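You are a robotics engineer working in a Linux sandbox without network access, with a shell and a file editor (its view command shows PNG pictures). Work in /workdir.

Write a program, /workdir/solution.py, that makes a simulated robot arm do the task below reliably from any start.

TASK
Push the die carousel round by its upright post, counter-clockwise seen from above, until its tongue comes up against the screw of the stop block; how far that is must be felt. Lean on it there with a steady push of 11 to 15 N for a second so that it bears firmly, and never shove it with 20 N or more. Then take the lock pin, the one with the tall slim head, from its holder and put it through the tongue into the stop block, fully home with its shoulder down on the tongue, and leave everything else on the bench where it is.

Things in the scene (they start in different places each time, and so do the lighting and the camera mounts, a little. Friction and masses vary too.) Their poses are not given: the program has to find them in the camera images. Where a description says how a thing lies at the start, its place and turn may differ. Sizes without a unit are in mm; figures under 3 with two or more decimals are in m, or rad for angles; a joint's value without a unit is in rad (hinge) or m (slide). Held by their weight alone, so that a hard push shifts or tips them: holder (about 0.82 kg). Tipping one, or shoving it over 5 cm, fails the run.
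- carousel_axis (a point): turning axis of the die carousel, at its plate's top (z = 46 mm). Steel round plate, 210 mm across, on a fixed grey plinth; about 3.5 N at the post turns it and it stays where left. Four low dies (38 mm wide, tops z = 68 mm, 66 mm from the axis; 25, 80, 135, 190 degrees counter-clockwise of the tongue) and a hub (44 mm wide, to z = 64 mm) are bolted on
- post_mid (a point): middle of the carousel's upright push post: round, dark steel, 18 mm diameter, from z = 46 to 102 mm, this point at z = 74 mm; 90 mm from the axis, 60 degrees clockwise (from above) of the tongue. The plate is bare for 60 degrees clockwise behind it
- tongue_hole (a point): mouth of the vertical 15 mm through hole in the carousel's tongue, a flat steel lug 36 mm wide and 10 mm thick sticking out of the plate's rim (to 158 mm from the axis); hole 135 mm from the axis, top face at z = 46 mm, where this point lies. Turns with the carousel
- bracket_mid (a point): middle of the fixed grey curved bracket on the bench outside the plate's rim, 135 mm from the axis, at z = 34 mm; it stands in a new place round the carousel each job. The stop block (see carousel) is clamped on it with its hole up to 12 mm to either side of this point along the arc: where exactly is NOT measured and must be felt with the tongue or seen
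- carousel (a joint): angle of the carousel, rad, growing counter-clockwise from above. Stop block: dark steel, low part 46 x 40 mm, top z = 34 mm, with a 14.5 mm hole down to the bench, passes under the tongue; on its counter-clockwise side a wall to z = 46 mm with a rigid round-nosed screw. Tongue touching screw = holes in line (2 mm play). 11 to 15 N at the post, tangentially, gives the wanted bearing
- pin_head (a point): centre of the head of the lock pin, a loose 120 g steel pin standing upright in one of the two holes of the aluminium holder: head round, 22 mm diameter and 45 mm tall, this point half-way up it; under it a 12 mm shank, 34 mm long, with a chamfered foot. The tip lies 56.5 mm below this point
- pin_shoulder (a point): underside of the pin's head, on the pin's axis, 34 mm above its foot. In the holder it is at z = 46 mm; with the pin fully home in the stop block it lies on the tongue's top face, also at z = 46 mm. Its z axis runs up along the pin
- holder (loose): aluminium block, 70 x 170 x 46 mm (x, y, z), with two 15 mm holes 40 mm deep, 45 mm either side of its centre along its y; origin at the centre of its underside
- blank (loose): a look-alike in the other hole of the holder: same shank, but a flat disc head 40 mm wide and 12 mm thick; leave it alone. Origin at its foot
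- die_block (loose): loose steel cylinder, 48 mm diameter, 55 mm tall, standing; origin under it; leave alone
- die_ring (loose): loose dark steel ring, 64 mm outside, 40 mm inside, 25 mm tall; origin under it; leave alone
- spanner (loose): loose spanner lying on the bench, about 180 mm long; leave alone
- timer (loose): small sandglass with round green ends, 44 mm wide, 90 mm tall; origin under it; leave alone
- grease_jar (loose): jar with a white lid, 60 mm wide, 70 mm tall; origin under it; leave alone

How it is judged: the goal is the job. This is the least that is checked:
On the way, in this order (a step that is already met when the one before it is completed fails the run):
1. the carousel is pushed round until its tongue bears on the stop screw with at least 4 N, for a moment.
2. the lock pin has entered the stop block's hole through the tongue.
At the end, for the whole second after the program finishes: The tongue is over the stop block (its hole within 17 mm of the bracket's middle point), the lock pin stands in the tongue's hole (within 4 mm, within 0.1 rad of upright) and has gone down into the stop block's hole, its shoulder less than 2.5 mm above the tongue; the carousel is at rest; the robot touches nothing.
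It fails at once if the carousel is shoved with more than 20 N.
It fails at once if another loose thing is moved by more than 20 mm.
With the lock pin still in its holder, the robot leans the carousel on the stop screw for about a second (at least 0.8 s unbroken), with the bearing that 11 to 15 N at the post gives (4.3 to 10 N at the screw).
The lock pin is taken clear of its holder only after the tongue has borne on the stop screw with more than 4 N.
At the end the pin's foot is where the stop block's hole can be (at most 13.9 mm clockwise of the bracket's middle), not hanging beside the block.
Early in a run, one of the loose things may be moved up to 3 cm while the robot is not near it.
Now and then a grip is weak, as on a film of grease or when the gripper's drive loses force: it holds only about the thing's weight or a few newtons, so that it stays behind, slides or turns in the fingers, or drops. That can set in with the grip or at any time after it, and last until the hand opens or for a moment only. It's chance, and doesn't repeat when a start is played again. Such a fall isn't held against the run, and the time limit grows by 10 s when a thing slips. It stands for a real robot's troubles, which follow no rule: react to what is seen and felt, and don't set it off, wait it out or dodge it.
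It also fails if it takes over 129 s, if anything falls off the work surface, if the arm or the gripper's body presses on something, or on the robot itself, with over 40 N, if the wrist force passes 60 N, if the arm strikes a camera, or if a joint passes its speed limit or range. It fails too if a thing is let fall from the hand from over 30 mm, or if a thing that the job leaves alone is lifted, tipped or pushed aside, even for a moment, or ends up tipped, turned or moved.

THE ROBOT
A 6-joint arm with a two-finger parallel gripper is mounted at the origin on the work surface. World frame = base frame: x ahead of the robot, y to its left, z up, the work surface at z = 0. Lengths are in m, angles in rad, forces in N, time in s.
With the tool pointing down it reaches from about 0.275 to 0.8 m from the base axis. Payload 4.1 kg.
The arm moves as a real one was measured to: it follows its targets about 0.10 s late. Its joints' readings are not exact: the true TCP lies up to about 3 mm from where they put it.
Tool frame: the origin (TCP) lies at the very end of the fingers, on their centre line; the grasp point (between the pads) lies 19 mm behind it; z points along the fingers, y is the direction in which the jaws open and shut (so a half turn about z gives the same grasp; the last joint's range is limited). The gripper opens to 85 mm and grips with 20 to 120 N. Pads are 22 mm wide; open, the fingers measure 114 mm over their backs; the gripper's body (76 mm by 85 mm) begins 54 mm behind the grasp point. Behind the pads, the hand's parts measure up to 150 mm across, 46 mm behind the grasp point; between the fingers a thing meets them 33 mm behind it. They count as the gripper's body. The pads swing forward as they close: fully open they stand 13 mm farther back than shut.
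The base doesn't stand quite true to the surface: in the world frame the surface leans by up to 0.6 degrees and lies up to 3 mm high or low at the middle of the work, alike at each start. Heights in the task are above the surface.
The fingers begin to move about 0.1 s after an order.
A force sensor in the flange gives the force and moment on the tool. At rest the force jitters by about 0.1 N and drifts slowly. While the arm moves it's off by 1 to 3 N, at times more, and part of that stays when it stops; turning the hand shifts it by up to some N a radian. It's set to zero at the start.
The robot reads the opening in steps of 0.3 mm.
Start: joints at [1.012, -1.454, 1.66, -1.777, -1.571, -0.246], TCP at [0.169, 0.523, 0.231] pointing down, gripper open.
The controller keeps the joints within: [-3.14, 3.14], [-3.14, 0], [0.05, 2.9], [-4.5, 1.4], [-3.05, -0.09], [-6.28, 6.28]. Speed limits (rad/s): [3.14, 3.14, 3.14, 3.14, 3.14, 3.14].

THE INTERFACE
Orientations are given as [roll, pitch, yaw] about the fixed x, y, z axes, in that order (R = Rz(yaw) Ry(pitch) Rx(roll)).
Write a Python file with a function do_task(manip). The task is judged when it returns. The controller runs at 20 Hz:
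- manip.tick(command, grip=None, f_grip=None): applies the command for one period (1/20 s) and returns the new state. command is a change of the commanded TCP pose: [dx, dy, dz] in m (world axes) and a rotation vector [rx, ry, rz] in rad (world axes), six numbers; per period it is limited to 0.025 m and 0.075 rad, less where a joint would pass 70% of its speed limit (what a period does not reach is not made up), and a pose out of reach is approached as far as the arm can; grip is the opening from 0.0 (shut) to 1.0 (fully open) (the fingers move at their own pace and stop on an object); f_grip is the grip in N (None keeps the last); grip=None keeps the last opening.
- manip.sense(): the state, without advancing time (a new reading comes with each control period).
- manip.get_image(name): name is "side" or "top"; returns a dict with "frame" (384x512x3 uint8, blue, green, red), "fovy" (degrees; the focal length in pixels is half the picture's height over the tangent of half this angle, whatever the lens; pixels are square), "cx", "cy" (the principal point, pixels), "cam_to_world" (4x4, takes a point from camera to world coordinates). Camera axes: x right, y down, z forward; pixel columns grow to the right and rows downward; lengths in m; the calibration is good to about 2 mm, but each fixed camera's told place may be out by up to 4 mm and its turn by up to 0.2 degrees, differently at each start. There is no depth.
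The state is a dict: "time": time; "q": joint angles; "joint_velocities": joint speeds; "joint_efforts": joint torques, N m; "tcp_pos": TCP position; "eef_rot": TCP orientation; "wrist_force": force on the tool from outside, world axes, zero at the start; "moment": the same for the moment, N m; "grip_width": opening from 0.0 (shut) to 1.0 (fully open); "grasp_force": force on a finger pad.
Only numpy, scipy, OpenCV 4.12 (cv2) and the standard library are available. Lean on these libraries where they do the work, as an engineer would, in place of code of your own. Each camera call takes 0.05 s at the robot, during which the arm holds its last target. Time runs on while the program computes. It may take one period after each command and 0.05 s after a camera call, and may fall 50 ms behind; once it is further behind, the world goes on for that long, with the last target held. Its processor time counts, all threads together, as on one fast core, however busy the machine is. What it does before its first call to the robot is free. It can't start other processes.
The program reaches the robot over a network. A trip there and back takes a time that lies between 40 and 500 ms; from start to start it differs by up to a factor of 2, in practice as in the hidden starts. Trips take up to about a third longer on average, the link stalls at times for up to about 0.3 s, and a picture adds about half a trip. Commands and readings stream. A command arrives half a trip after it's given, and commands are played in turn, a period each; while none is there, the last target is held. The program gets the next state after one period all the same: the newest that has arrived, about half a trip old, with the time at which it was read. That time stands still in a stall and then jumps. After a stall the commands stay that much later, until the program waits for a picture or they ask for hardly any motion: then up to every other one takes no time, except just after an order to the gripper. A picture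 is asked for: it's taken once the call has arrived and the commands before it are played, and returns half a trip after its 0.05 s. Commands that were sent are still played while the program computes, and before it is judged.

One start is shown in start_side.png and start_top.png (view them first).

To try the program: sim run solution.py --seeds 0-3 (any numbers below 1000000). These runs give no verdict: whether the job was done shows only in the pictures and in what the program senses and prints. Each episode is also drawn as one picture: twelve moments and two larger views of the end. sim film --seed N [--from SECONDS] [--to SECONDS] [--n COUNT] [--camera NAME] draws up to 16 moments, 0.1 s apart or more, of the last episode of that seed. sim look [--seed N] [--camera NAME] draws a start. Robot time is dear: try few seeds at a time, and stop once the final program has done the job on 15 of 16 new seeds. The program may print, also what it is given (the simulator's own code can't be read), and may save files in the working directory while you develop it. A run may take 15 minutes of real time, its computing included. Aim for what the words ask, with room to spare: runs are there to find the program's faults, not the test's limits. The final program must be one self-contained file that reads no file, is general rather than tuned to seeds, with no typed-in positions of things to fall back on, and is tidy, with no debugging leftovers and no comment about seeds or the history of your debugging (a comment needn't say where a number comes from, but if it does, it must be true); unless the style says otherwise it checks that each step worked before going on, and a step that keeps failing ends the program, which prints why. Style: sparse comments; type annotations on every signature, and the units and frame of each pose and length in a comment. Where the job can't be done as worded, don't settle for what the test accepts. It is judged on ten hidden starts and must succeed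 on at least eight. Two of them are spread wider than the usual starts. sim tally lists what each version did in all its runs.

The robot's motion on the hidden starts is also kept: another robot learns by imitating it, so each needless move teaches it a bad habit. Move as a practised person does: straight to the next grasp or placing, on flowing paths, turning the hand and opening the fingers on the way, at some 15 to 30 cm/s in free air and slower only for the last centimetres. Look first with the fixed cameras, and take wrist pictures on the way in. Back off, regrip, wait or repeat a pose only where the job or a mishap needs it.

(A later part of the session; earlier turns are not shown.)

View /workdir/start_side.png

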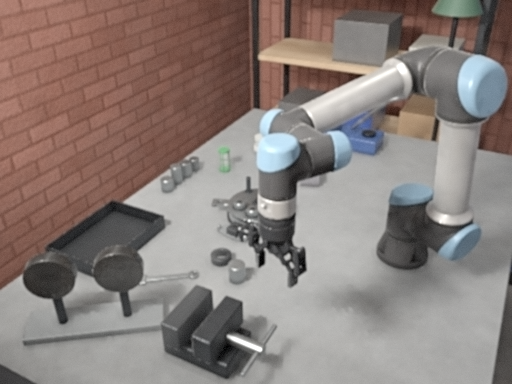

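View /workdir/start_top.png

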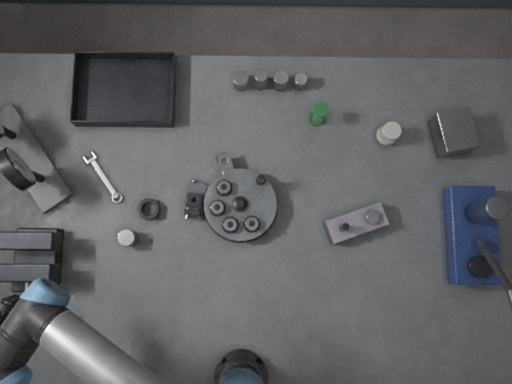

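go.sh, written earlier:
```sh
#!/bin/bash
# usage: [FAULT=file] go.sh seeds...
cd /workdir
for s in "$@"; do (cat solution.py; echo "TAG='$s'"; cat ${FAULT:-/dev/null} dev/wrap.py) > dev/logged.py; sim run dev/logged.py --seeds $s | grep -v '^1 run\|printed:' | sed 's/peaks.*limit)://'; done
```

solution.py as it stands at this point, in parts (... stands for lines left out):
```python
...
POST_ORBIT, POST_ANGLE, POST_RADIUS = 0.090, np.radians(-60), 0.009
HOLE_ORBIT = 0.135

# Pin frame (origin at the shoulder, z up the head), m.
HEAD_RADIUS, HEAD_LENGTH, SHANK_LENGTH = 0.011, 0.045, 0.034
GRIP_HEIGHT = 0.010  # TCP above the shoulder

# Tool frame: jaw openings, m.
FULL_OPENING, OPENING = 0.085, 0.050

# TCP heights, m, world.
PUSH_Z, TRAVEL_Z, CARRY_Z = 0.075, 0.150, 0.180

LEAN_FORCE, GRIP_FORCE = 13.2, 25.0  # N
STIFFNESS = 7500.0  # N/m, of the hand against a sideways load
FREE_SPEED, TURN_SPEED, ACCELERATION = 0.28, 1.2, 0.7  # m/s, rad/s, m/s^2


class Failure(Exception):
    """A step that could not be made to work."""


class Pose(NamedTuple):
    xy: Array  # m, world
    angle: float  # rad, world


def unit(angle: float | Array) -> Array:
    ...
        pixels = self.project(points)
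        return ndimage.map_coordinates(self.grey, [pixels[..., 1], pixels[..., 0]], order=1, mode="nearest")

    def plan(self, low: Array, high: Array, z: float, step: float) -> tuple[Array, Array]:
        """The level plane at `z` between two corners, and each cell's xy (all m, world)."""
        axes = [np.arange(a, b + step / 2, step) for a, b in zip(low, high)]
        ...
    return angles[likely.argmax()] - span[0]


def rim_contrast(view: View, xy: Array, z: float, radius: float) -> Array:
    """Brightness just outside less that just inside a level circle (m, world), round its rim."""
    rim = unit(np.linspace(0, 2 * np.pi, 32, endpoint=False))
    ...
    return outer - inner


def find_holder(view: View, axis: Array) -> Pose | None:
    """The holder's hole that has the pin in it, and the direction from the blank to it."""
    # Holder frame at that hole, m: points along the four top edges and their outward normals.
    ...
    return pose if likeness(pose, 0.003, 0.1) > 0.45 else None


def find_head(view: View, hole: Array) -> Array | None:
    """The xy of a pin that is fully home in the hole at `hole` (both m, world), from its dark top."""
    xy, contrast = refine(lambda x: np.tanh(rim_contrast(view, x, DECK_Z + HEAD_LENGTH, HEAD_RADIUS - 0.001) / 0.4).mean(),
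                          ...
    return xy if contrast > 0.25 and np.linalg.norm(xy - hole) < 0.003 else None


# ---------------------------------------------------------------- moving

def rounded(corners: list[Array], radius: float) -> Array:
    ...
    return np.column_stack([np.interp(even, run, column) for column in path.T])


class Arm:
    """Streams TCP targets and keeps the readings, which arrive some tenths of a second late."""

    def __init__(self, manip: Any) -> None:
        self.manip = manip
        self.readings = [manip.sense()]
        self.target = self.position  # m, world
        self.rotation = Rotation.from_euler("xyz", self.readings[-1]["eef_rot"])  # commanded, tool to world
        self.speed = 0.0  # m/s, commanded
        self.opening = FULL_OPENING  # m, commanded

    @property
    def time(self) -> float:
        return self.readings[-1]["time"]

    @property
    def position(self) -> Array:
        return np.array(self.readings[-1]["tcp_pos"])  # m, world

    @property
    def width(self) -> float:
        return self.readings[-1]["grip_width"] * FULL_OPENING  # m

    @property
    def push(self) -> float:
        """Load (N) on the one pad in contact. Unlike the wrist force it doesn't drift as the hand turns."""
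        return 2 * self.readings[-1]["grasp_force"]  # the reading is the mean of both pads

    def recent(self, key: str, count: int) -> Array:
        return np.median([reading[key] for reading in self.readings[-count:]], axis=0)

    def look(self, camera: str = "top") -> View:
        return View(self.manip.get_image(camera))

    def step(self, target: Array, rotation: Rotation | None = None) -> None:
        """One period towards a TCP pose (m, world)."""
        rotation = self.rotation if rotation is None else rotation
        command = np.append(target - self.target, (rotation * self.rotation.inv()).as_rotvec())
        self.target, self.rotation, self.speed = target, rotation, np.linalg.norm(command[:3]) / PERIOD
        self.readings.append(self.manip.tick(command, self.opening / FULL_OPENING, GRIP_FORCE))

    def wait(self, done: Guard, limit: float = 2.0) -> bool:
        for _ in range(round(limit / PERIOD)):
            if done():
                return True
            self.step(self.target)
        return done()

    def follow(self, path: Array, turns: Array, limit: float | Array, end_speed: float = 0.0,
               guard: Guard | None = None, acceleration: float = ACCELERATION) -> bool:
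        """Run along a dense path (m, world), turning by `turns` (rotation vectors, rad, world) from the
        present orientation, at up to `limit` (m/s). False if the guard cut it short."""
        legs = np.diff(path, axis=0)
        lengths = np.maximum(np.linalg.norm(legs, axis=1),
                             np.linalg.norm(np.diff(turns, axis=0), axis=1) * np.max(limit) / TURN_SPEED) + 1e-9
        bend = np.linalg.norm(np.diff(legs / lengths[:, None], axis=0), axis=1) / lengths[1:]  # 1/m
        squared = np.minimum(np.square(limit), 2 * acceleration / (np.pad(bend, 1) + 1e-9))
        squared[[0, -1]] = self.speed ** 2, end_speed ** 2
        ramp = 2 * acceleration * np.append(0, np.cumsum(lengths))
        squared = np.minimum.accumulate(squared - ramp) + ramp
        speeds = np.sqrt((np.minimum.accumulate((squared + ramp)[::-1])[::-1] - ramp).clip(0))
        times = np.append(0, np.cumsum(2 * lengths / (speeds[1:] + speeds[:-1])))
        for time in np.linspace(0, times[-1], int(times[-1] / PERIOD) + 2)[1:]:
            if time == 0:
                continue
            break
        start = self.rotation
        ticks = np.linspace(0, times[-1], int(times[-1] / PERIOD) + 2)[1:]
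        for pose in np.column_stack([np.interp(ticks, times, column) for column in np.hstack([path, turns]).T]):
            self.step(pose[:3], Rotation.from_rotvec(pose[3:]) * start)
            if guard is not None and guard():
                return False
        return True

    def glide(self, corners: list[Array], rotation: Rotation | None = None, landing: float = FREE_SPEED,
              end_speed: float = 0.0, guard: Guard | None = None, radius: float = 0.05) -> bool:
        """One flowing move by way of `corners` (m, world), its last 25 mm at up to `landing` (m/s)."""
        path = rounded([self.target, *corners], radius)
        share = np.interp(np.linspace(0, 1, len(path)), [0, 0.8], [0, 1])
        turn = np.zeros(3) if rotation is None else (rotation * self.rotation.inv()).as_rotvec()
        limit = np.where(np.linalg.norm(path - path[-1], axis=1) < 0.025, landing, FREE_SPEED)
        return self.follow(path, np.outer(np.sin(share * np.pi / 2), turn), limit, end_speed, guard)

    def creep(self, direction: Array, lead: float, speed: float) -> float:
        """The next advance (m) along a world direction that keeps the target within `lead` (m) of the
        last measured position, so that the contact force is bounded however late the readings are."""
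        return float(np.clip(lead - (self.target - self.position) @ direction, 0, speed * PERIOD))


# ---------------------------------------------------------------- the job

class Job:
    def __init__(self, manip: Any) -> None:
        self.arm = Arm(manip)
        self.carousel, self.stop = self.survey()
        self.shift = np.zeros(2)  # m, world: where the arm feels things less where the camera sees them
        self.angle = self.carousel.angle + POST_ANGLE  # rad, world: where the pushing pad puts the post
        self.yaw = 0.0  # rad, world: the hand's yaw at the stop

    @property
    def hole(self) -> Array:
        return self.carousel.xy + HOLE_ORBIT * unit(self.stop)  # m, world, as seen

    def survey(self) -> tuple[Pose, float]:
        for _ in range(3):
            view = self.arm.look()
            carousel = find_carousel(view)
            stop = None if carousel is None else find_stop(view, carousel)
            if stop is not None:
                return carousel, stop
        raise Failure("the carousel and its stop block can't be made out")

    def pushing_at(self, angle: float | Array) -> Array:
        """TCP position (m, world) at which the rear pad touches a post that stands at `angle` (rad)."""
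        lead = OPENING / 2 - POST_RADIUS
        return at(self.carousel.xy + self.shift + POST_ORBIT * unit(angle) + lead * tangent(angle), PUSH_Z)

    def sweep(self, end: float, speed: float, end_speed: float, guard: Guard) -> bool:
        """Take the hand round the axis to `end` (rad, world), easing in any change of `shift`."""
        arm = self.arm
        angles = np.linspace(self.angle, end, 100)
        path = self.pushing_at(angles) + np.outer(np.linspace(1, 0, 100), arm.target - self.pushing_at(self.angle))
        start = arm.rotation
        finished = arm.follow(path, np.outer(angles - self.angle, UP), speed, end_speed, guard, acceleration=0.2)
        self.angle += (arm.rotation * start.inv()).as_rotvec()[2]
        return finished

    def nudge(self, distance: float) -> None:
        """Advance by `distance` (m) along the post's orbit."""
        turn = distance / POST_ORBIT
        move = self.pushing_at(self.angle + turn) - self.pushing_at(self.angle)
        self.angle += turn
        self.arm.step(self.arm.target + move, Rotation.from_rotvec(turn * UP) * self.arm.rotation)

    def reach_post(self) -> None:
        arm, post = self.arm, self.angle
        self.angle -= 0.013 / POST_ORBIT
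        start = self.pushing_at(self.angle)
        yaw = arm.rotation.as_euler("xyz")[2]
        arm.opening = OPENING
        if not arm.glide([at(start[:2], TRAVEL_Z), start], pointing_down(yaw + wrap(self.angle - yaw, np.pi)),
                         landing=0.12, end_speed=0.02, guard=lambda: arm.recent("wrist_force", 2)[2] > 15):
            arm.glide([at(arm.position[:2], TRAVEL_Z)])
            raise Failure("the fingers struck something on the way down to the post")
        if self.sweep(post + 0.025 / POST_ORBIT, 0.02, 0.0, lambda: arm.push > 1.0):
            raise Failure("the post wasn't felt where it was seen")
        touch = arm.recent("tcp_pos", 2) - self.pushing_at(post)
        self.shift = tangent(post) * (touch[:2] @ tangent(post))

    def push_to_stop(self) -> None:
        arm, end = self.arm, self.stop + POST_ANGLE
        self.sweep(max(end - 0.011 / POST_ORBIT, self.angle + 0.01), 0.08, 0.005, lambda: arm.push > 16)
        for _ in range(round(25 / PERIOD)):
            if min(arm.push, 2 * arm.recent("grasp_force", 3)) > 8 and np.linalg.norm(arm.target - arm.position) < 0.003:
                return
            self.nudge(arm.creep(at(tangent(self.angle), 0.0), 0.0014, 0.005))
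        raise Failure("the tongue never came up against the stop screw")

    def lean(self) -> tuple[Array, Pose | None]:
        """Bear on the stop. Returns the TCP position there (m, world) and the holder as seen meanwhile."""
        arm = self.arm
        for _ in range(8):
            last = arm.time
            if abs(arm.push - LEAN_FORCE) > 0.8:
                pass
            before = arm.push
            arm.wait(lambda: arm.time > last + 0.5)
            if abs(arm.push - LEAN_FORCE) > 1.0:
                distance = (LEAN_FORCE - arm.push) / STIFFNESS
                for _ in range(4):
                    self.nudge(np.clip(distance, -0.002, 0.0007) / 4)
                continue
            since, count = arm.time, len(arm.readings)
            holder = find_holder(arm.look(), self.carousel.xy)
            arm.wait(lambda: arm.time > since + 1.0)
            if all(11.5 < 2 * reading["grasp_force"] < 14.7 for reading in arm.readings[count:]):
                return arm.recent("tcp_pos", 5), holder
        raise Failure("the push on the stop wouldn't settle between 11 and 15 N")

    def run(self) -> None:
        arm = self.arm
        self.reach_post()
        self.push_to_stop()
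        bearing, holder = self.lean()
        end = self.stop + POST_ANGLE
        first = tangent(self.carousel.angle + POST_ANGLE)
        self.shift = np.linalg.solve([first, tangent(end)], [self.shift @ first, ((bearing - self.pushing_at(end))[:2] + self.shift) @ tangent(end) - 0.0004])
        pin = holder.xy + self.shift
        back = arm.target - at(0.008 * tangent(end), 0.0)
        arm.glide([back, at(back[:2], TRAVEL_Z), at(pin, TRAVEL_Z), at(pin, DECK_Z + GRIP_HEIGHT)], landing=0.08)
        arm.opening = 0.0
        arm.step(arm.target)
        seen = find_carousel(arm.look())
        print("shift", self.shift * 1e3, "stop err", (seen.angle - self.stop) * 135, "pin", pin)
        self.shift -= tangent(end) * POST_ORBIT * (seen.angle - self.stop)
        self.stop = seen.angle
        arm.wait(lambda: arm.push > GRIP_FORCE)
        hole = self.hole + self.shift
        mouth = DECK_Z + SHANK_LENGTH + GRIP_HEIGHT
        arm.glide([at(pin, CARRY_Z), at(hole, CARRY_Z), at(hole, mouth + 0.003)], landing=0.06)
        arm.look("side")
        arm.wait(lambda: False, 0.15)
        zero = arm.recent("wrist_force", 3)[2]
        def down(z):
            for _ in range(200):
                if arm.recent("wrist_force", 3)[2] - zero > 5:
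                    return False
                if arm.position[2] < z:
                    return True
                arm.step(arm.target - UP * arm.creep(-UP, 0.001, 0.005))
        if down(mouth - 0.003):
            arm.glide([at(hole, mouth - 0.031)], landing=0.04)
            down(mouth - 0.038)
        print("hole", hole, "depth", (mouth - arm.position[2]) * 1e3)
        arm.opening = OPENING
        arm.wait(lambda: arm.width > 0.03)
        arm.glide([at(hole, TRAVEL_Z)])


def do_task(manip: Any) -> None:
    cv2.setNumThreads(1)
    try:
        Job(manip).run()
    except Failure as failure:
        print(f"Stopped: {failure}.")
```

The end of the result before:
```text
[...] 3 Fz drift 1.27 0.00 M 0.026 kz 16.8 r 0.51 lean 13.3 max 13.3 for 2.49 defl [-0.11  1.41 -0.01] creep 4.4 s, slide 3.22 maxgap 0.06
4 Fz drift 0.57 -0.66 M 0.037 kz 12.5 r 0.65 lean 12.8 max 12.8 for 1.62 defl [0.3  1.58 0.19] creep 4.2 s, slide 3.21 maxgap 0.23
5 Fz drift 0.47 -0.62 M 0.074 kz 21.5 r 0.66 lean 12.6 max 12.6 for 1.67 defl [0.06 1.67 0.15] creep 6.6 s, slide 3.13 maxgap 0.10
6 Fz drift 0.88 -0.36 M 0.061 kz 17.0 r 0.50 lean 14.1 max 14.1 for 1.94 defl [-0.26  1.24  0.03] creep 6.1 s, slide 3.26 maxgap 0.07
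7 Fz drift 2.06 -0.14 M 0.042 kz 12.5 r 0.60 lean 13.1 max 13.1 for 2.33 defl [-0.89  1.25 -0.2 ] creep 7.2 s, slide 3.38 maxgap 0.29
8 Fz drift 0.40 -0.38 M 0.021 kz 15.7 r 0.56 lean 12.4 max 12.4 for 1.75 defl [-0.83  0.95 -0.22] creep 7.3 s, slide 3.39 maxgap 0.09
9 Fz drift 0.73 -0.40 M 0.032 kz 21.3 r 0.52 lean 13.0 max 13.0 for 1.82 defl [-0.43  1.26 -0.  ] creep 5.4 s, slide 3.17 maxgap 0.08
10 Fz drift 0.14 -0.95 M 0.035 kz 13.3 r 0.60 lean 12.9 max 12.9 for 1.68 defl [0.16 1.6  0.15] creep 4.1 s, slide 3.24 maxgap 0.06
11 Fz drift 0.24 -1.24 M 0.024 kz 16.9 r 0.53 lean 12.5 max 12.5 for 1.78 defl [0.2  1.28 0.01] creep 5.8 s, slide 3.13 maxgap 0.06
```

```bash
cd /workdir; python3 - <<'E'
s=open('solution.py').read()
head=s[:s.index('def rim_contrast')]+s[s.index('def find_holder'):s.index('def find_head')]
a=head.index('# Pin frame');b=head.index('class Pose')
head=head[:a]+'''# Pin frame (origin at the shoulder, z up the head), m.
HEAD_RADIUS, HEAD_LENGTH, SHANK_LENGTH = 0.011, 0.045, 0.034
GRIP_HEIGHT = 0.010  # of the TCP

# Tool frame, m.
FULL_OPENING, OPENING, NARROW_OPENING = 0.085, 0.050, 0.034
SENSOR_SETBACK = 0.26  # from the TCP back to the point that the moment is taken about

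PUSH_Z, TRAVEL_Z, CARRY_Z = 0.075, 0.150, 0.175  # m, world: TCP heights
LEAN_FORCE, GRIP_FORCE = 13.0, 25.0  # N
FREE_SPEED, TURN_SPEED, ACCELERATION = 0.28, 1.1, 0.7  # m/s, rad/s, m/s^2
DEADLINE = 122.0  # s


class Failure(Exception):
    """A step that could not be made to work."""


class PinLost(Exception):
    """The fingers have shut on nothing."""


'''+head[b:]
head=head.replace('''class Pose(NamedTuple):
    xy: Array  # m, world
    angle: float  # rad, world
''','''class Pose(NamedTuple):
    xy: Array  # m, world
    angle: float  # rad, world
''').replace('''def wrap(''','''def relative(xy: Array, pose: Pose) -> Array:
    """World xy (m) in the frame of `pose` (m)."""
    return (xy - pose.xy) @ np.array([unit(pose.angle), tangent(pose.angle)]).T


def wrap(''').replace('''    def plan(self''','''    def along_ray(self, point: Array, z: float) -> Array:
        """The xy at height `z` on the line of sight through `point` (all m, world)."""
        eye = self.to_world[:3, 3]
        return (eye + (point - eye) * (z - eye[2]) / (point[2] - eye[2]))[:2]

    def plan(self''')
body='''def pin_is_home(view: View, hole: Array) -> bool:
    """Whether the pin's dark top is seen at its seated height over the hole at `hole` (m, world)."""
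    rim = unit(np.linspace(0, 2 * np.pi, 32, endpoint=False))

    def contrast(xy: Array) -> float:
        outer, inner = (view.sample(at(xy + radius * rim, DECK_Z + HEAD_LENGTH)) for radius in (0.013, 0.008))
        return np.tanh((outer - inner) / 0.3).mean()

    xy, score = refine(contrast, hole, [0.001, 0.001])
    return score > 0.35 and np.linalg.norm(xy - hole) < 0.0035


def find_lying_pin(view: View, earlier: list[View], axis: Array) -> Pose | None:
    """The head's middle, as it appears at deck height, and the direction from foot to head.

    `earlier` holds a picture of the bench and one of the turned carousel, both from before the fall.
    """
    step = 0.0025  # m
    picture, grid = view.plan(*WORK_AREA, DECK_Z, step)

    def darkening(xy: Array) -> Array:
        points = at(xy, DECK_Z)
        on_carousel = np.linalg.norm(xy - axis, axis=-1) < 0.17
        return np.where(on_carousel, earlier[1].sample(points), earlier[0].sample(points)) - view.sample(points)

    # Frame at the head's middle, x towards its top, m.
    patch = np.stack(np.meshgrid(np.arange(-0.032, 0.033, 0.002), np.arange(-0.020, 0.021, 0.002)), -1).reshape(-1, 2)
    head = np.tanh(np.min([HEAD_LENGTH / 2, HEAD_RADIUS] - abs(patch), axis=1) / 0.002)
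    head = (head - head.mean()) / head.std()
    across = np.stack(np.meshgrid(np.linspace(-0.052, -0.030, 10), np.linspace(-0.012, 0.012, 13)), -1)

    def likeness(x: Array) -> float:
        return float(np.mean(head * darkening(place(patch, Pose(x[:2], x[2]))).clip(-0.1, 0.8)))

    def shank_marks(pose: Pose) -> float:
        return float(np.abs(np.diff(darkening(place(across, pose)).mean(axis=1))).sum())

    def shape_match(pose: Pose) -> float:
        return -np.corrcoef(head, view.sample(at(place(patch, pose), DECK_Z)))[0, 1]

    slim = cv2.morphologyEx(picture, cv2.MORPH_BLACKHAT, np.ones((15, 15), np.uint8))
    fits = []
    for spot in peaks(cv2.GaussianBlur(np.minimum(slim, darkening(grid)), None, 3), grid, 4):
        start = max((np.append(spot, angle) for angle in np.arange(0, np.pi, 0.2)), key=likeness)
        x, score = refine(likeness, start, [0.003, 0.003, 0.1])
        fits.append((score * max(shape_match(Pose(x[:2], x[2])), 0), x))
    score, x = max(fits, key=lambda fit: fit[0])
    return max(Pose(x[:2], x[2]), Pose(x[:2], x[2] + np.pi), key=shank_marks) if score > 0.07 else None


def find_clearing(view: View, near: Array) -> Array:
    """The middle of a bare patch of bench in easy reach, close to `near` (both m, world)."""
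    step = 0.004  # m
    picture, grid = view.plan(*WORK_AREA, 0.02, step)
    smooth = cv2.GaussianBlur(picture, None, 1.0)
    bare = (np.hypot(*np.gradient(smooth)) < 0.04) & (abs(smooth - np.median(smooth)) < 0.5)
    room = ndimage.distance_transform_edt(bare, step)  # m
    reachable = (abs(np.linalg.norm(grid, axis=2) - 0.48) < 0.12) & (grid[..., 0] > 0.25) & (abs(grid[..., 1]) < 0.4)
    score = np.where(reachable, np.minimum(room, 0.12) - 0.02 * np.linalg.norm(grid - near, axis=2), -1)
    return grid.reshape(-1, 2)[score.argmax()]


'''+s[s.index('# ---------------------------------------------------------------- moving'):s.index('class Arm')]+'''class Arm:
    """Streams TCP targets and keeps the readings, which arrive some tenths of a second late."""

    def __init__(self, manip: Any) -> None:
        self.manip = manip
        self.readings = [manip.sense()]
        self.target = self.position  # m, world
        self.rotation = Rotation.from_euler("xyz", self.readings[-1]["eef_rot"])  # commanded, tool to world
        self.speed = 0.0  # m/s, commanded
        self.opening, self.grip_force = FULL_OPENING, GRIP_FORCE  # m, N, commanded
        self.held_force: float | None = None  # N on a pad when the pin was gripped
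        self.slipped = False

    @property
    def time(self) -> float:
        return self.readings[-1]["time"]

    @property
    def position(self) -> Array:
        return np.array(self.readings[-1]["tcp_pos"])  # m, world

    @property
    def yaw(self) -> float:
        return self.rotation.as_euler("xyz")[2]  # rad, world, commanded

    @property
    def width(self) -> float:
        return self.readings[-1]["grip_width"] * FULL_OPENING  # m

    @property
    def pad_force(self) -> float:
        return self.readings[-1]["grasp_force"]  # N, the mean of both pads

    @property
    def push(self) -> float:
        """Load (N) when only one pad touches. Unlike the wrist force it doesn't shift as the hand turns."""
        return 2 * self.pad_force

    @property
    def grip_is_weak(self) -> bool:
        return self.held_force is not None and self.pad_force < 0.85 * self.grip_force

    def recent(self, key: str, count: int) -> Array:
        return np.median([reading[key] for reading in self.readings[-count:]], axis=0)

    def look(self) -> View:
        self.speed = 0.0
        return View(self.manip.get_image("top"))

    def step(self, target: Array, rotation: Rotation | None = None) -> None:
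        """One period towards a TCP pose (m, world), watching the grip on the pin."""
        rotation = self.rotation if rotation is None else rotation
        command = np.append(target - self.target, (rotation * self.rotation.inv()).as_rotvec())
        self.target, self.rotation, self.speed = target, rotation, np.linalg.norm(command[:3]) / PERIOD
        self.readings.append(self.manip.tick(command, self.opening / FULL_OPENING, self.grip_force))
        if self.time > DEADLINE:
            raise Failure("out of time")
        if self.held_force is not None:
            if self.width < 1.5 * HEAD_RADIUS:
                raise PinLost
            self.slipped |= self.grip_is_weak or abs(self.pad_force / self.held_force - 1) > 0.04

    def wait(self, done: Guard, limit: float = 2.0) -> bool:
        for _ in range(round(limit / PERIOD)):
            if done():
                return True
            self.step(self.target)
        return done()

    def settle(self) -> None:
        self.wait(lambda: np.linalg.norm(self.recent("tcp_pos", 3) - self.target) < 0.0007, 1.2)

    def grasp(self) -> None:
        self.opening = 0.0
        self.wait(lambda: self.width < HEAD_RADIUS or all(r["grasp_force"] > 5 for r in self.readings[-3:]))
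        if abs(self.width - 2 * HEAD_RADIUS) > 0.004:
            raise PinLost
        self.held_force, self.slipped = max(self.pad_force, 1.0), False

    def release(self, opening: float) -> None:
        """Open the jaws to `opening` (m)."""
        self.opening, self.held_force = opening, None
        if not self.wait(lambda: self.width > 2 * HEAD_RADIUS + 0.004):
            raise Failure("the gripper won't open")

    def spin(self, turn: float, period: float) -> Array:
        """The least turn about the vertical equal to `turn` modulo `period` (rad) that leaves the last
        joint room, as a rotation vector (rad, world)."""
        turns = wrap(turn, period) + period * np.array([0, -1, 1])
        return UP * turns[np.argmax(abs(self.readings[-1]["q"][5] - turns) < 4.4)]

    def follow(self, path: Array, turns: Array, limit: float | Array, end_speed: float,
               guard: Guard | None, acceleration: float) -> bool:
        """Run along a dense path (m, world) at up to `limit` (m/s), turning by `turns` (rotation vectors,
        rad, world) from the present orientation. False if the guard cut it short."""
        legs = np.diff(path, axis=0)
        turning = np.linalg.norm(np.diff(turns, axis=0), axis=1) * np.max(limit) / TURN_SPEED  # as m of travel
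        lengths = np.maximum(np.linalg.norm(legs, axis=1), turning) + 1e-9
        bend = np.linalg.norm(np.diff(legs / lengths[:, None], axis=0), axis=1) / lengths[1:]  # 1/m
        squared = np.minimum(np.square(limit), 2 * acceleration / (np.pad(bend, 1) + 1e-9))
        squared[[0, -1]] = self.speed ** 2, end_speed ** 2
        ramp = 2 * acceleration * np.append(0, np.cumsum(lengths))
        squared = np.minimum.accumulate(squared - ramp) + ramp
        speeds = np.sqrt((np.minimum.accumulate((squared + ramp)[::-1])[::-1] - ramp).clip(0))
        times = np.append(0, np.cumsum(2 * lengths / (speeds[1:] + speeds[:-1])))
        ticks = np.linspace(0, times[-1], int(times[-1] / PERIOD) + 2)[1:]
        start = self.rotation
        for pose in np.column_stack([np.interp(ticks, times, column) for column in np.hstack([path, turns]).T]):
            self.step(pose[:3], Rotation.from_rotvec(pose[3:]) * start)
            if guard is not None and guard():
                return False
        return True

    def glide(self, corners: list[Array], turn: Array = 0 * UP, landing: float = FREE_SPEED,
              end_speed: float = 0.0, guard: Guard | None = None) -> bool:
        """One flowing move by way of `corners` (m, world), turning by the rotation vector `turn` (rad,
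        world) on the way, the last 25 mm at up to `landing` (m/s). False if the guard cut it short."""
        path = rounded([self.target, *corners], 0.05)
        share = np.interp(np.linspace(0, 1, len(path)), [0, 0.8], [0, 1])
        limit = np.where(np.linalg.norm(path - path[-1], axis=1) < 0.025, landing, FREE_SPEED)
        return self.follow(path, np.outer(np.sin(share * np.pi / 2), turn), limit, end_speed, guard, ACCELERATION)

    def reach(self, corners: list[Array], turn: Array = 0 * UP, landing: float = 0.08, end_speed: float = 0.0) -> None:
        """A glide with the empty hand (m, rad, world), given up if the fingers come down on something."""
        if not self.glide(corners, turn, landing, end_speed, lambda: self.recent("wrist_force", 3)[2] > 15):
            self.speed = 0.0
            self.glide([at(self.target[:2], CARRY_Z)])
            raise Failure("the fingers came down on something")

    def creep(self, direction: Array, boldness: float = 1.0) -> float:
        """The next advance (m) along a world direction. The target leads the last measured position by no
        more than the arm yields under about 14 N, which bounds the force however late the readings are."""
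        radius = min(np.linalg.norm(self.target[:2]), 0.65)  # m: the arm is softer farther out
        lead = boldness * radius * np.interp(abs(direction[2]), [0, 1], [0.0022, 0.0016])  # m
        return float(np.clip(lead - (self.target - self.position) @ direction, 0, lead * PERIOD / 0.35))

    def feel(self, goal: Array, free_z: float) -> Array | None:
        """Creep to `goal` (m, world); the load (N, world) that stopped it, if any. `free_z` is the
        vertical force reading (N) in free air."""
        self.settle()
        direction = (goal - self.target) / (np.linalg.norm(goal - self.target) + 1e-9)
        moment_zero = self.recent("moment", 3)
        force_zero = min(self.recent("wrist_force", 3)[2], free_z + 2.5)
        lever = self.rotation.apply([0, 0, SENSOR_SETBACK]) - 0.04 * UP  # m, world: to the pin's foot

        def load() -> Array:
            """The side load comes from the moment, which is far steadier than the force."""
            lift = self.recent("wrist_force", 3)[2] - force_zero
            moment = self.recent("moment", 3) - moment_zero
            return np.append((lever[:2] * lift + [moment[1], -moment[0]]) / lever[2], lift)

        while (goal - self.position) @ direction > 0.0005:
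            if load()[2] > (2.0 if self.grip_is_weak else 4.0) or np.linalg.norm(load()[:2]) > 1.5:
                self.step(self.target)
                self.step(self.target)
                return load()
            force_zero += np.clip(load()[2], -1, 1) * 0.05
            self.step(self.target + direction * self.creep(direction, 2.0 if self.grip_is_weak and direction[2] < -0.9 else 1.0))
        return None


# ---------------------------------------------------------------- the job

def search_offsets(yaw: float) -> list[Array]:
    """Places to try round the hole's expected position (m, world), likeliest first: the jaws, at `yaw`
    (rad, world), fix the pin better across the pads than along them."""
    lattice = [0.004 * np.array([i + j / 2, j * np.sqrt(0.75)]) for i in range(-3, 4) for j in range(-2, 3)]  # m, tool
    lattice.sort(key=lambda point: np.hypot(point[0], 1.4 * point[1]))
    return [place(point, Pose(np.zeros(2), yaw)) for point in lattice[1:17]]


class Job:
    def __init__(self, manip: Any) -> None:
        self.arm = Arm(manip)
        self.lookout = self.arm.target  # m, world: here the arm is out of the camera's way
        self.bench_view, self.carousel, self.stop = self.survey()
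        self.turned_view: View | None = None
        self.holder: Pose | None = None
        self.angle = self.carousel.angle + POST_ANGLE  # rad, world: where the pushing pad puts the post
        self.touches: list[Array] = []  # m, world: the TCP on meeting the post, and at the stop
        self.shift = np.zeros(2)  # m, world: where the arm feels things less where the camera sees them

    @property
    def hole(self) -> Array:
        return self.carousel.xy + HOLE_ORBIT * unit(self.stop)  # m, world, as seen

    def survey(self) -> tuple[View, Pose, float]:
        for _ in range(3):
            view = self.arm.look()
            carousel = find_carousel(view)
            stop = None if carousel is None else find_stop(view, carousel)
            if stop is not None:
                return view, carousel, stop
        raise Failure("the carousel and its stop block can't be made out")

    def pushing_at(self, angle: float | Array) -> Array:
        """TCP position (m, world) at which the rear pad touches a post standing at `angle` (rad, world)."""
        ahead = OPENING / 2 - POST_RADIUS  # m
        return at(self.carousel.xy + self.shift + POST_ORBIT * unit(angle) + ahead * tangent(angle), PUSH_Z)

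    def calibrate(self) -> None:
        """Each touch of the post gives the camera's error in the direction of that push."""
        angles = np.array([self.carousel.angle, self.stop])[:len(self.touches)] + POST_ANGLE
        misses = np.sum((self.touches - self.pushing_at(angles))[:, :2] * tangent(angles), axis=1)  # m
        self.shift = self.shift + np.linalg.lstsq(tangent(angles), misses, rcond=None)[0]

    def sweep(self, end: float, speed: float, guard: Guard) -> bool:
        """Take the hand round the axis to `end` (rad, world), easing in any change of calibration."""
        arm, start = self.arm, self.arm.rotation
        angles = np.linspace(self.angle, end, 100)
        path = self.pushing_at(angles) + np.outer(np.linspace(1, 0, 100), arm.target - self.pushing_at(self.angle))
        finished = arm.follow(path, np.outer(angles - self.angle, UP), speed, 0.0, guard, 0.2)
        self.angle += (arm.rotation * start.inv()).magnitude()
        return finished

    def nudge(self, distance: float) -> None:
        """Advance by `distance` (m) along the post's orbit."""
        turn = distance / POST_ORBIT
        move = self.pushing_at(self.angle + turn) - self.pushing_at(self.angle)
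        self.angle += turn
        self.arm.step(self.arm.target + move, Rotation.from_rotvec(turn * UP) * self.arm.rotation)

    def meet_post(self) -> None:
        arm, post = self.arm, self.angle
        self.angle -= 0.013 / POST_ORBIT
        start = self.pushing_at(self.angle)
        arm.opening = OPENING
        arm.reach([at(start[:2], TRAVEL_Z), start], arm.spin(self.angle - arm.yaw, np.pi), 0.12, 0.02)
        if self.sweep(post + 0.025 / POST_ORBIT, 0.02, lambda: arm.push > 1.0):
            raise Failure("the post wasn't felt where it was seen")
        self.touches.append(arm.recent("tcp_pos", 2))
        self.calibrate()

    def push_to_stop(self) -> None:
        arm, end = self.arm, self.stop + POST_ANGLE
        doubt = 0.002 + 0.008 * abs(np.sin(self.stop - self.carousel.angle))  # m along the orbit
        if not self.sweep(max(end - doubt / POST_ORBIT, self.angle + 0.01), 0.08, lambda: arm.push > 12):
            self.nudge(max((arm.position - arm.target)[:2] @ tangent(self.angle), -0.006))
        while 2 * arm.recent("grasp_force", 3) < 7.5:
            if self.angle > end + 0.6:
                raise Failure("the tongue never came up against the stop screw")
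            self.nudge(arm.creep(at(tangent(self.angle), 0.0)))

    def lean(self) -> None:
        """Bear on the stop for a second, using the time to see where the holder now stands."""
        arm = self.arm
        for _ in range(8):
            settled = arm.time + 0.55
            arm.wait(lambda: arm.time > settled)
            if abs(arm.push - LEAN_FORCE) > 1.0:
                distance = np.clip((LEAN_FORCE - arm.push) / 8000, -0.004, 0.0005)  # m, at about 8 N/mm
                for _ in range(3):
                    self.nudge(distance / 3)
                continue
            until, first = arm.time + 1.0, len(arm.readings)
            self.holder = find_holder(arm.look(), self.carousel.xy)
            arm.wait(lambda: arm.time > until)
            if all(11.5 < 2 * reading["grasp_force"] < 14.5 for reading in arm.readings[first:]):
                bent = at(0.0004 * tangent(self.angle), 0.0)  # m, world: the finger's give
                self.touches.append(arm.recent("tcp_pos", 3) - bent)
                self.calibrate()
                return
        raise Failure("the push on the stop wouldn't settle between 11 and 15 N")

    def leave_post(self) -> list[Array]:
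        """Corners (m, world) still to be passed to clear the post; steps aside if the arm hid the holder."""
        arm = self.arm
        clear = arm.target - at(0.008 * tangent(self.angle), 0.0)
        corners = [clear, at(clear[:2], TRAVEL_Z)]
        for share in (0.3, 1.0):
            if self.holder is None:
                arm.glide([*corners, at(clear[:2], TRAVEL_Z) * (1 - share) + self.lookout * share])
                self.holder, corners = find_holder(arm.look(), self.carousel.xy), []
        if self.holder is None:
            raise Failure("the lock pin can't be made out in its holder")
        return corners

    def check_tongue(self) -> None:
        """See that the tongue lies over the stop block, and where exactly."""
        self.turned_view = self.arm.look()
        seen = find_carousel(self.turned_view)
        if seen is not None:
            if wrap(seen.angle - self.stop) * HOLE_ORBIT < -0.008:
                raise Failure("the carousel stopped short of the stop screw")
            self.stop += wrap(seen.angle - self.stop)
            self.calibrate()

    def take_standing_pin(self, corners: list[Array]) -> Array:
        """Grip the pin in the holder, going by `corners`. Returns the TCP's offset from the shoulder (m, world)."""
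        arm = self.arm
        xy = self.holder.xy + self.shift
        arm.reach([*corners, at(xy, min(TRAVEL_Z, max(arm.target[2], TRAVEL_Z))), at(xy, DECK_Z + GRIP_HEIGHT)])
        if self.turned_view is None:
            arm.opening = 0.0
            arm.step(arm.target)
            self.check_tongue()
        arm.grasp()
        along_pads = unit(arm.yaw)  # the jaws centre the pin only across this direction
        return at(along_pads * ((xy - self.holder.xy - self.shift) @ along_pads), GRIP_HEIGHT)

    def height_at(self, xy: Array) -> Array:
        """Height (m) of the carousel, stop block or holder at points seen at `xy` (m, world)."""
        local = relative(xy, Pose(self.carousel.xy, self.stop))  # m, carousel frame

        def within(centre: Array | float, radius: float) -> Array:
            return np.linalg.norm(local - centre, axis=-1) < radius

        dies = np.any([within(die, 0.019) for die in DIE_ORBIT * unit(DIE_ANGLES)], axis=0) | within(0.0, 0.022)
        holder = np.all(abs(relative(xy, self.holder) + [0.045, 0]) < [0.085, 0.035], axis=-1)
        deck = within(0.0, 0.105) | within(np.array([HOLE_ORBIT, 0.01]), 0.035) | holder
        return np.select([within(POST_ORBIT * unit(POST_ANGLE), 0.014), dies, deck], [0.102, DIE_Z, DECK_Z])

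    def take_lying_pin(self, view: View) -> Array:
        """Lay the fallen pin on bare bench, grip it aslant there and turn it upright.
        Returns the TCP's offset from the shoulder (m, world)."""
        arm = self.arm
        seen = find_lying_pin(view, [self.bench_view, self.turned_view], self.carousel.xy)
        if seen is None:
            raise Failure("the dropped pin is nowhere to be seen")
        floor = float(min(self.height_at(seen.xy), DECK_Z))  # m, world
        pin = Pose(view.along_ray(at(seen.xy, DECK_Z), floor + HEAD_RADIUS), seen.angle)
        fingers = np.array([[x, y] for x in (-0.011, 0, 0.011) for y in (-0.026, -0.018, 0.018, 0.026)])  # m, tool
        room = [x for x in (-0.004, 0.004, -0.012, 0.012, 0.02)  # m from the head's middle towards its top
                if self.height_at(place(fingers + [x, 0], pin)).max() <= floor]
        if not room or not 0.28 < np.linalg.norm(pin.xy) < 0.79:
            raise Failure("the dropped pin lies where the fingers can't get at it")
        xy = place(np.array([room[0], 0]), pin) + self.shift
        arm.opening, arm.grip_force = NARROW_OPENING, 60.0
        arm.glide([at(self.carousel.xy, CARRY_Z), at(xy, TRAVEL_Z)], arm.spin(pin.angle - arm.yaw, np.pi))
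        arm.reach([at(xy, floor + 0.006)], landing=0.03)
        arm.feel(at(xy, floor - 0.008), arm.recent("wrist_force", 20)[2])
        arm.glide([at(xy, arm.position[2] + 0.003)])
        arm.grasp()

        above_floor = arm.target[2] - floor  # m
        clearing = find_clearing(view, pin.xy)
        heading = np.arctan2(clearing[1], clearing[0]) + np.pi / 2  # rad, world: the arm tilts the hand easily this way
        spot = clearing - 0.03 * unit(heading)
        arm.glide([at(xy, TRAVEL_Z)])
        arm.glide([at(spot, TRAVEL_Z)], arm.spin(heading - pin.angle, 2 * np.pi))
        arm.glide([at(spot, above_floor + 0.004)], landing=0.05)
        arm.feel(at(spot, above_floor - 0.006), arm.recent("wrist_force", 20)[2])
        bench = arm.position[2] - 0.002  # m, world
        arm.release(NARROW_OPENING)

        grip_height = 0.017  # m, pin frame: the pads' corners stay clear of the shoulder
        spot = spot + (grip_height - HEAD_LENGTH / 2 - room[0]) * unit(heading)
        side = at(tangent(heading), 0.0)
        arm.glide([at(spot, bench + HEAD_RADIUS + 0.005)])
        arm.glide([at(spot, bench + HEAD_RADIUS + 0.001)], side * np.pi / 4)
        arm.grasp()
        arm.glide([at(spot, TRAVEL_Z)])
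        arm.glide([at(spot, CARRY_Z)], -side * np.pi / 2)
        return at(-0.001 * unit(heading), grip_height)

    def carry(self, home: Array, doubt: float) -> None:
        """Bring the foot to just over the tongue. `home` is the TCP position with the pin seated, and
        `doubt` how much lower the foot may be (m, world); a slip adds to that."""
        arm = self.arm
        hover = home + (SHANK_LENGTH + 0.002 + doubt) * UP
        cautious = hover + 0.012 * UP
        corners = [at(arm.target[:2], CARRY_Z), at(home[:2], CARRY_Z), hover]
        if not arm.glide(corners, landing=0.06, guard=lambda: arm.slipped and np.linalg.norm(arm.target - hover) < 0.018):
            arm.glide([at(home[:2], min(cautious[2], arm.target[2]))], landing=0.06)

    def insert(self, home: Array, doubt: float) -> bool:
        """Feel the pin in, `home` and `doubt` as for `carry`. True if it was felt to seat; False if it is
        in the tongue but only a look can tell how deep."""
        arm = self.arm
        free_z = arm.recent("wrist_force", 20)[2]
        mouth = home[2] + SHANK_LENGTH  # m, world: TCP height at which the foot meets the tongue
        offsets, eased, aligned = search_offsets(arm.yaw), 0, False
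        while True:
            xy = arm.target[:2]
            load = arm.feel(at(xy, mouth - 0.002), free_z) if arm.target[2] > mouth else None
            if load is None:
                if not (arm.slipped or doubt or arm.target[2] < mouth - 0.006):
                    arm.glide([at(xy, home[2] + 0.0025)], landing=0.05, guard=lambda: arm.slipped)
                load = arm.feel(at(xy, home[2] - 0.003 - doubt), free_z)
            if load is None:
                return False
            depth, side = mouth - arm.position[2], np.linalg.norm(load[:2])  # m, N
            on_edge = side > max(1.0, 0.4 * load[2])
            if depth > 0.020 and not on_edge:
                return True
            raised = at(xy, arm.position[2] + 0.0015)
            if on_edge and eased < 4:
                eased += 1
                arm.glide([raised + at(0.0012 * load[:2] / side, 0.0)])
            elif depth > 0.004 + doubt:
                if aligned:
                    return False
                # Through the tongue but on top of the block: take the tongue back to the screw.
                arm.glide([raised])
                aligned, eased = True, 0
                self.close_up()
            elif offsets:
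                mouth, eased = max(mouth, arm.position[2]), 0
                arm.glide([raised])
                if arm.feel(at(home[:2] + offsets.pop(0), raised[2]), free_z) is not None:
                    return False
            else:
                raise Failure("the pin won't go into the tongue's hole")

    def close_up(self) -> None:
        arm, onward = self.arm, at(tangent(self.stop), 0.0)
        arm.settle()
        start, zero = arm.target, arm.recent("moment", 3)
        while np.linalg.norm(arm.recent("moment", 3) - zero) < 1.3 and (arm.target - start) @ onward < 0.015:
            arm.step(arm.target + onward * arm.creep(onward, 0.7))
        arm.glide([arm.target - 0.002 * onward])

    def lock(self, corners: list[Array]) -> None:
        arm = self.arm
        fallen: View | None = None
        for _ in range(4):
            try:
                if fallen is None:
                    grip, doubt = self.take_standing_pin(corners), 0.0
                else:
                    grip, doubt = self.take_lying_pin(fallen), 0.005
                home = at(self.hole + self.shift, DECK_Z) + grip
                self.carry(home, doubt)
                seated, stayed = self.insert(home, doubt), False
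            except PinLost:
                gone = arm.position - at(self.holder.xy + self.shift, DECK_Z + HEAD_LENGTH)  # m, world
                seated, stayed = False, arm.held_force is not None and np.linalg.norm(gone) < SHANK_LENGTH
                arm.glide([arm.target + (arm.target - arm.position) * 0.3 * (arm.target[2] > TRAVEL_Z)])
            arm.release(OPENING)
            corners = [at(arm.target[:2], max(arm.target[2], TRAVEL_Z))]
            if seated:
                arm.glide(corners)
                return
            if not stayed:
                arm.glide(corners)
                arm.glide([at(self.hole, CARRY_Z), self.lookout], (pointing_down(arm.yaw) * arm.rotation.inv()).as_rotvec())
                view, corners = arm.look(), [at(self.carousel.xy, CARRY_Z)]
                if pin_is_home(view, self.hole):
                    return
                fallen = None if pin_is_home(view, self.holder.xy) else view
        raise Failure("the pin keeps getting away")

    def run(self) -> None:
        self.meet_post()
        self.push_to_stop()
        self.lean()
        self.lock(self.leave_post())


def do_task(manip: Any) -> None:
    cv2.setNumThreads(1)
    try:
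        Job(manip).run()
        print("Done: the pin is home.")
    except Failure as failure:
        print(f"Stopped: {failure}.")
'''
open('solution.py','w').write(head+body)
w=open('dev/wrap.py').read()
w='''
_feel = Arm.feel
def feel(self, goal, fz):
    r = _feel(self, goal, fz)
    print('  feel t=%.1f' % self.time, np.round(self.position * 1e3, 1), None if r is None else np.round(r, 1), 'slipped' * bool(self.slipped), 'pad %.1f' % self.pad_force)
    return r
Arm.feel = feel
_lock = Job.lock
def lock(self, c):
    G = np.array([[r['time'], 2 * r['grasp_force']] for r in self.arm.readings]); ok = G[(G[:, 1] > 11) & (G[:, 1] < 15), 0]
    print('lean %.1f N max %.1f for %.1f s' % (G[-1, 1], G[:, 1].max(), np.ptp(ok)), 'shift', np.round(self.shift * 1e3, 1))
    return _lock(self, c)
Job.lock = lock
'''+w
open('dev/wrap.py','w').write(w)
E
cat > dev/f_drop.py <<'E'
FS = {'n': 0}
def FAULT(n, arm, c, g, f):
    if 'carry' in n or FS['n']:
        FS['n'] += 1
    k = [18, 28, 36, 23][int(TAG) % 4]
    if k <= FS['n'] < k + 4 and g == 0: g = 0.33
    return c, g, f
E
FAULT=dev/f_drop.py dev/go.sh 12 13 14
```

```text
seed 12: ran (17.74 s, 0.12 s of it while the program computed)
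   {'wrist_N': 13.41, 'joint_speed': 0.32}
    lean 12.7 N max 12.7 for 1.5 s shift [ 0.2 -4.6]
    Traceback (most recent call last):
      File "/workdir/dev/logged.py", line 731, in lock
        self.carry(home, doubt)
        ~~~~~~~~~~^^^^^^^^^^^^^
      File "/workdir/dev/logged.py", line 671, in carry
        if not arm.glide(corners, landing=0.06, guard=lambda: arm.slipped and np.linalg.norm(arm.target - hover) < 0.018):
               ~~~~~~~~~^^^^^^^^^^^^^^^^^^^^^^^^^^^^^^^^^^^^^^^^^^^^^^^^^^^^^^^^^^^^^^^^^^^^^^^^^^^^^^^^^^^^^^^^^^^^^^^^^
      File "/workdir/dev/logged.py", line 429, in glide
        return self.follow(path, np.outer(np.sin(share * np.pi / 2), turn), limit, end_speed, guard, ACCELERATION)
               ~~~~~~~~~~~^^^^^^^^^^^^^^^^^^^^^^^^^^^^^^^^^^^^^^^^^^^^^^^^^^^^^^^^^^^^^^^^^^^^^^^^^^^^^^^^^^^^^^^^
      File "/workdir/dev/logged.py", line 417, in follow
        self.step(pose[:3], Rotation.from_rotvec(pose[3:]) * start)
        ~~~~~~~~~^^^^^^^^^^^^^^^^^^^^^^^^^^^^^^^^^^^^^^^^^^^^^^^^^^
      File "/workdir/dev/logged.py", line 368, in step
        raise PinLost
    program.PinLost
    
    During handling of the above exception, another exception occurred:
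    
    Traceback (most recent call last):
      File "/workdir/dev/logged.py", line 809, in do_task
        try: _do_task(M())
             ~~~~~~~~^^^^^
      File "/workdir/dev/logged.py", line 761, in do_task
        Job(manip).run()
        ~~~~~~~~~~~~~~^^
      File "/workdir/dev/logged.py", line 755, in run
        self.lock(self.leave_post())
        ~~~~~~~~~^^^^^^^^^^^^^^^^^^^
      File "/workdir/dev/logged.py", line 784, in lock
        return _lock(self, c)
      File "/workdir/dev/logged.py", line 736, in lock
        arm.glide([arm.target + (arm.target - arm.position) * 0.3 * (arm.target[2] > TRAVEL_Z)])
        ~~~~~~~~~^^^^^^^^^^^^^^^^^^^^^^^^^^^^^^^^^^^^^^^^^^^^^^^^^^^^^^^^^^^^^^^^^^^^^^^^^^^^^^^
      File "/workdir/dev/logged.py", line 429, in glide
        return self.follow(path, np.outer(np.sin(share * np.pi / 2), turn), limit, end_speed, guard, ACCELERATION)
               ~~~~~~~~~~~^^^^^^^^^^^^^^^^^^^^^^^^^^^^^^^^^^^^^^^^^^^^^^^^^^^^^^^^^^^^^^^^^^^^^^^^^^^^^^^^^^^^^^^^
      File "/workdir/dev/logged.py", line 417, in follow
        self.step(pose[:3], Rotation.from_rotvec(pose[3:]) * start)
        ~~~~~~~~~^^^^^^^^^^^^^^^^^^^^^^^^^^^^^^^^^^^^^^^^^^^^^^^^^^
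      File "/workdir/dev/logged.py", line 368, in step
        raise PinLost
    program.PinLost
seed 12 drawn, picture: /workdir/pics/film_25_12.png
seed 13: ran (16.87 s, 0.12 s of it while the program computed)
   {'wrist_N': 14.08, 'joint_speed': 0.25}
    lean 12.1 N max 12.1 for 1.4 s shift [-2.8 -6. ]
    Traceback (most recent call last):
      File "/workdir/dev/logged.py", line 731, in lock
        self.carry(home, doubt)
        ~~~~~~~~~~^^^^^^^^^^^^^
      File "/workdir/dev/logged.py", line 671, in carry
        if not arm.glide(corners, landing=0.06, guard=lambda: arm.slipped and np.linalg.norm(arm.target - hover) < 0.018):
               ~~~~~~~~~^^^^^^^^^^^^^^^^^^^^^^^^^^^^^^^^^^^^^^^^^^^^^^^^^^^^^^^^^^^^^^^^^^^^^^^^^^^^^^^^^^^^^^^^^^^^^^^^^
      File "/workdir/dev/logged.py", line 429, in glide
        return self.follow(path, np.outer(np.sin(share * np.pi / 2), turn), limit, end_speed, guard, ACCELERATION)
               ~~~~~~~~~~~^^^^^^^^^^^^^^^^^^^^^^^^^^^^^^^^^^^^^^^^^^^^^^^^^^^^^^^^^^^^^^^^^^^^^^^^^^^^^^^^^^^^^^^^
      File "/workdir/dev/logged.py", line 417, in follow
        self.step(pose[:3], Rotation.from_rotvec(pose[3:]) * start)
        ~~~~~~~~~^^^^^^^^^^^^^^^^^^^^^^^^^^^^^^^^^^^^^^^^^^^^^^^^^^
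      File "/workdir/dev/logged.py", line 368, in step
        raise PinLost
    program.PinLost
    
    During handling of the above exception, another exception occurred:
    
    Traceback (most recent call last):
      File "/workdir/dev/logged.py", line 809, in do_task
        try: _do_task(M())
             ~~~~~~~~^^^^^
      File "/workdir/dev/logged.py", line 761, in do_task
        Job(manip).run()
        ~~~~~~~~~~~~~~^^
      File "/workdir/dev/logged.py", line 755, in run
        self.lock(self.leave_post())
        ~~~~~~~~~^^^^^^^^^^^^^^^^^^^
      File "/workdir/dev/logged.py", line 784, in lock
        return _lock(self, c)
      File "/workdir/dev/logged.py", line 736, in lock
        arm.glide([arm.target + (arm.target - arm.position) * 0.3 * (arm.target[2] > TRAVEL_Z)])
        ~~~~~~~~~^^^^^^^^^^^^^^^^^^^^^^^^^^^^^^^^^^^^^^^^^^^^^^^^^^^^^^^^^^^^^^^^^^^^^^^^^^^^^^^
      File "/workdir/dev/logged.py", line 429, in glide
        return self.follow(path, np.outer(np.sin(share * np.pi / 2), turn), limit, end_speed, guard, ACCELERATION)
               ~~~~~~~~~~~^^^^^^^^^^^^^^^^^^^^^^^^^^^^^^^^^^^^^^^^^^^^^^^^^^^^^^^^^^^^^^^^^^^^^^^^^^^^^^^^^^^^^^^^
      File "/workdir/dev/logged.py", line 417, in follow
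        self.step(pose[:3], Rotation.from_rotvec(pose[3:]) * start)
        ~~~~~~~~~^^^^^^^^^^^^^^^^^^^^^^^^^^^^^^^^^^^^^^^^^^^^^^^^^^
      File "/workdir/dev/logged.py", line 368, in step
        raise PinLost
    program.PinLost
seed 13 drawn, picture: /workdir/pics/film_26_13.png
seed 14: ran (19.8 s, 0.05 s of it while the program computed)
   {'wrist_N': 14.22, 'joint_speed': 0.45}
    lean 13.1 N max 13.1 for 2.2 s shift [-0.1 -5. ]
    Traceback (most recent call last):
      File "/workdir/dev/logged.py", line 731, in lock
        self.carry(home, doubt)
        ~~~~~~~~~~^^^^^^^^^^^^^
      File "/workdir/dev/logged.py", line 671, in carry
        if not arm.glide(corners, landing=0.06, guard=lambda: arm.slipped and np.linalg.norm(arm.target - hover) < 0.018):
               ~~~~~~~~~^^^^^^^^^^^^^^^^^^^^^^^^^^^^^^^^^^^^^^^^^^^^^^^^^^^^^^^^^^^^^^^^^^^^^^^^^^^^^^^^^^^^^^^^^^^^^^^^^
      File "/workdir/dev/logged.py", line 429, in glide
        return self.follow(path, np.outer(np.sin(share * np.pi / 2), turn), limit, end_speed, guard, ACCELERATION)
               ~~~~~~~~~~~^^^^^^^^^^^^^^^^^^^^^^^^^^^^^^^^^^^^^^^^^^^^^^^^^^^^^^^^^^^^^^^^^^^^^^^^^^^^^^^^^^^^^^^^
      File "/workdir/dev/logged.py", line 417, in follow
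        self.step(pose[:3], Rotation.from_rotvec(pose[3:]) * start)
        ~~~~~~~~~^^^^^^^^^^^^^^^^^^^^^^^^^^^^^^^^^^^^^^^^^^^^^^^^^^
      File "/workdir/dev/logged.py", line 368, in step
        raise PinLost
    program.PinLost
    
    During handling of the above exception, another exception occurred:
    
    Traceback (most recent call last):
      File "/workdir/dev/logged.py", line 809, in do_task
        try: _do_task(M())
             ~~~~~~~~^^^^^
      File "/workdir/dev/logged.py", line 761, in do_task
        Job(manip).run()
        ~~~~~~~~~~~~~~^^
      File "/workdir/dev/logged.py", line 755, in run
        self.lock(self.leave_post())
        ~~~~~~~~~^^^^^^^^^^^^^^^^^^^
      File "/workdir/dev/logged.py", line 784, in lock
        return _lock(self, c)
      File "/workdir/dev/logged.py", line 736, in lock
        arm.glide([arm.target + (arm.target - arm.position) * 0.3 * (arm.target[2] > TRAVEL_Z)])
        ~~~~~~~~~^^^^^^^^^^^^^^^^^^^^^^^^^^^^^^^^^^^^^^^^^^^^^^^^^^^^^^^^^^^^^^^^^^^^^^^^^^^^^^^
      File "/workdir/dev/logged.py", line 429, in glide
        return self.follow(path, np.outer(np.sin(share * np.pi / 2), turn), limit, end_speed, guard, ACCELERATION)
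               ~~~~~~~~~~~^^^^^^^^^^^^^^^^^^^^^^^^^^^^^^^^^^^^^^^^^^^^^^^^^^^^^^^^^^^^^^^^^^^^^^^^^^^^^^^^^^^^^^^^
      File "/workdir/dev/logged.py", line 417, in follow
        self.step(pose[:3], Rotation.from_rotvec(pose[3:]) * start)
        ~~~~~~~~~^^^^^^^^^^^^^^^^^^^^^^^^^^^^^^^^^^^^^^^^^^^^^^^^^^
      File "/workdir/dev/logged.py", line 368, in step
        raise PinLost
    program.PinLost
seed 14 drawn, picture: /workdir/pics/film_27_14.png
```

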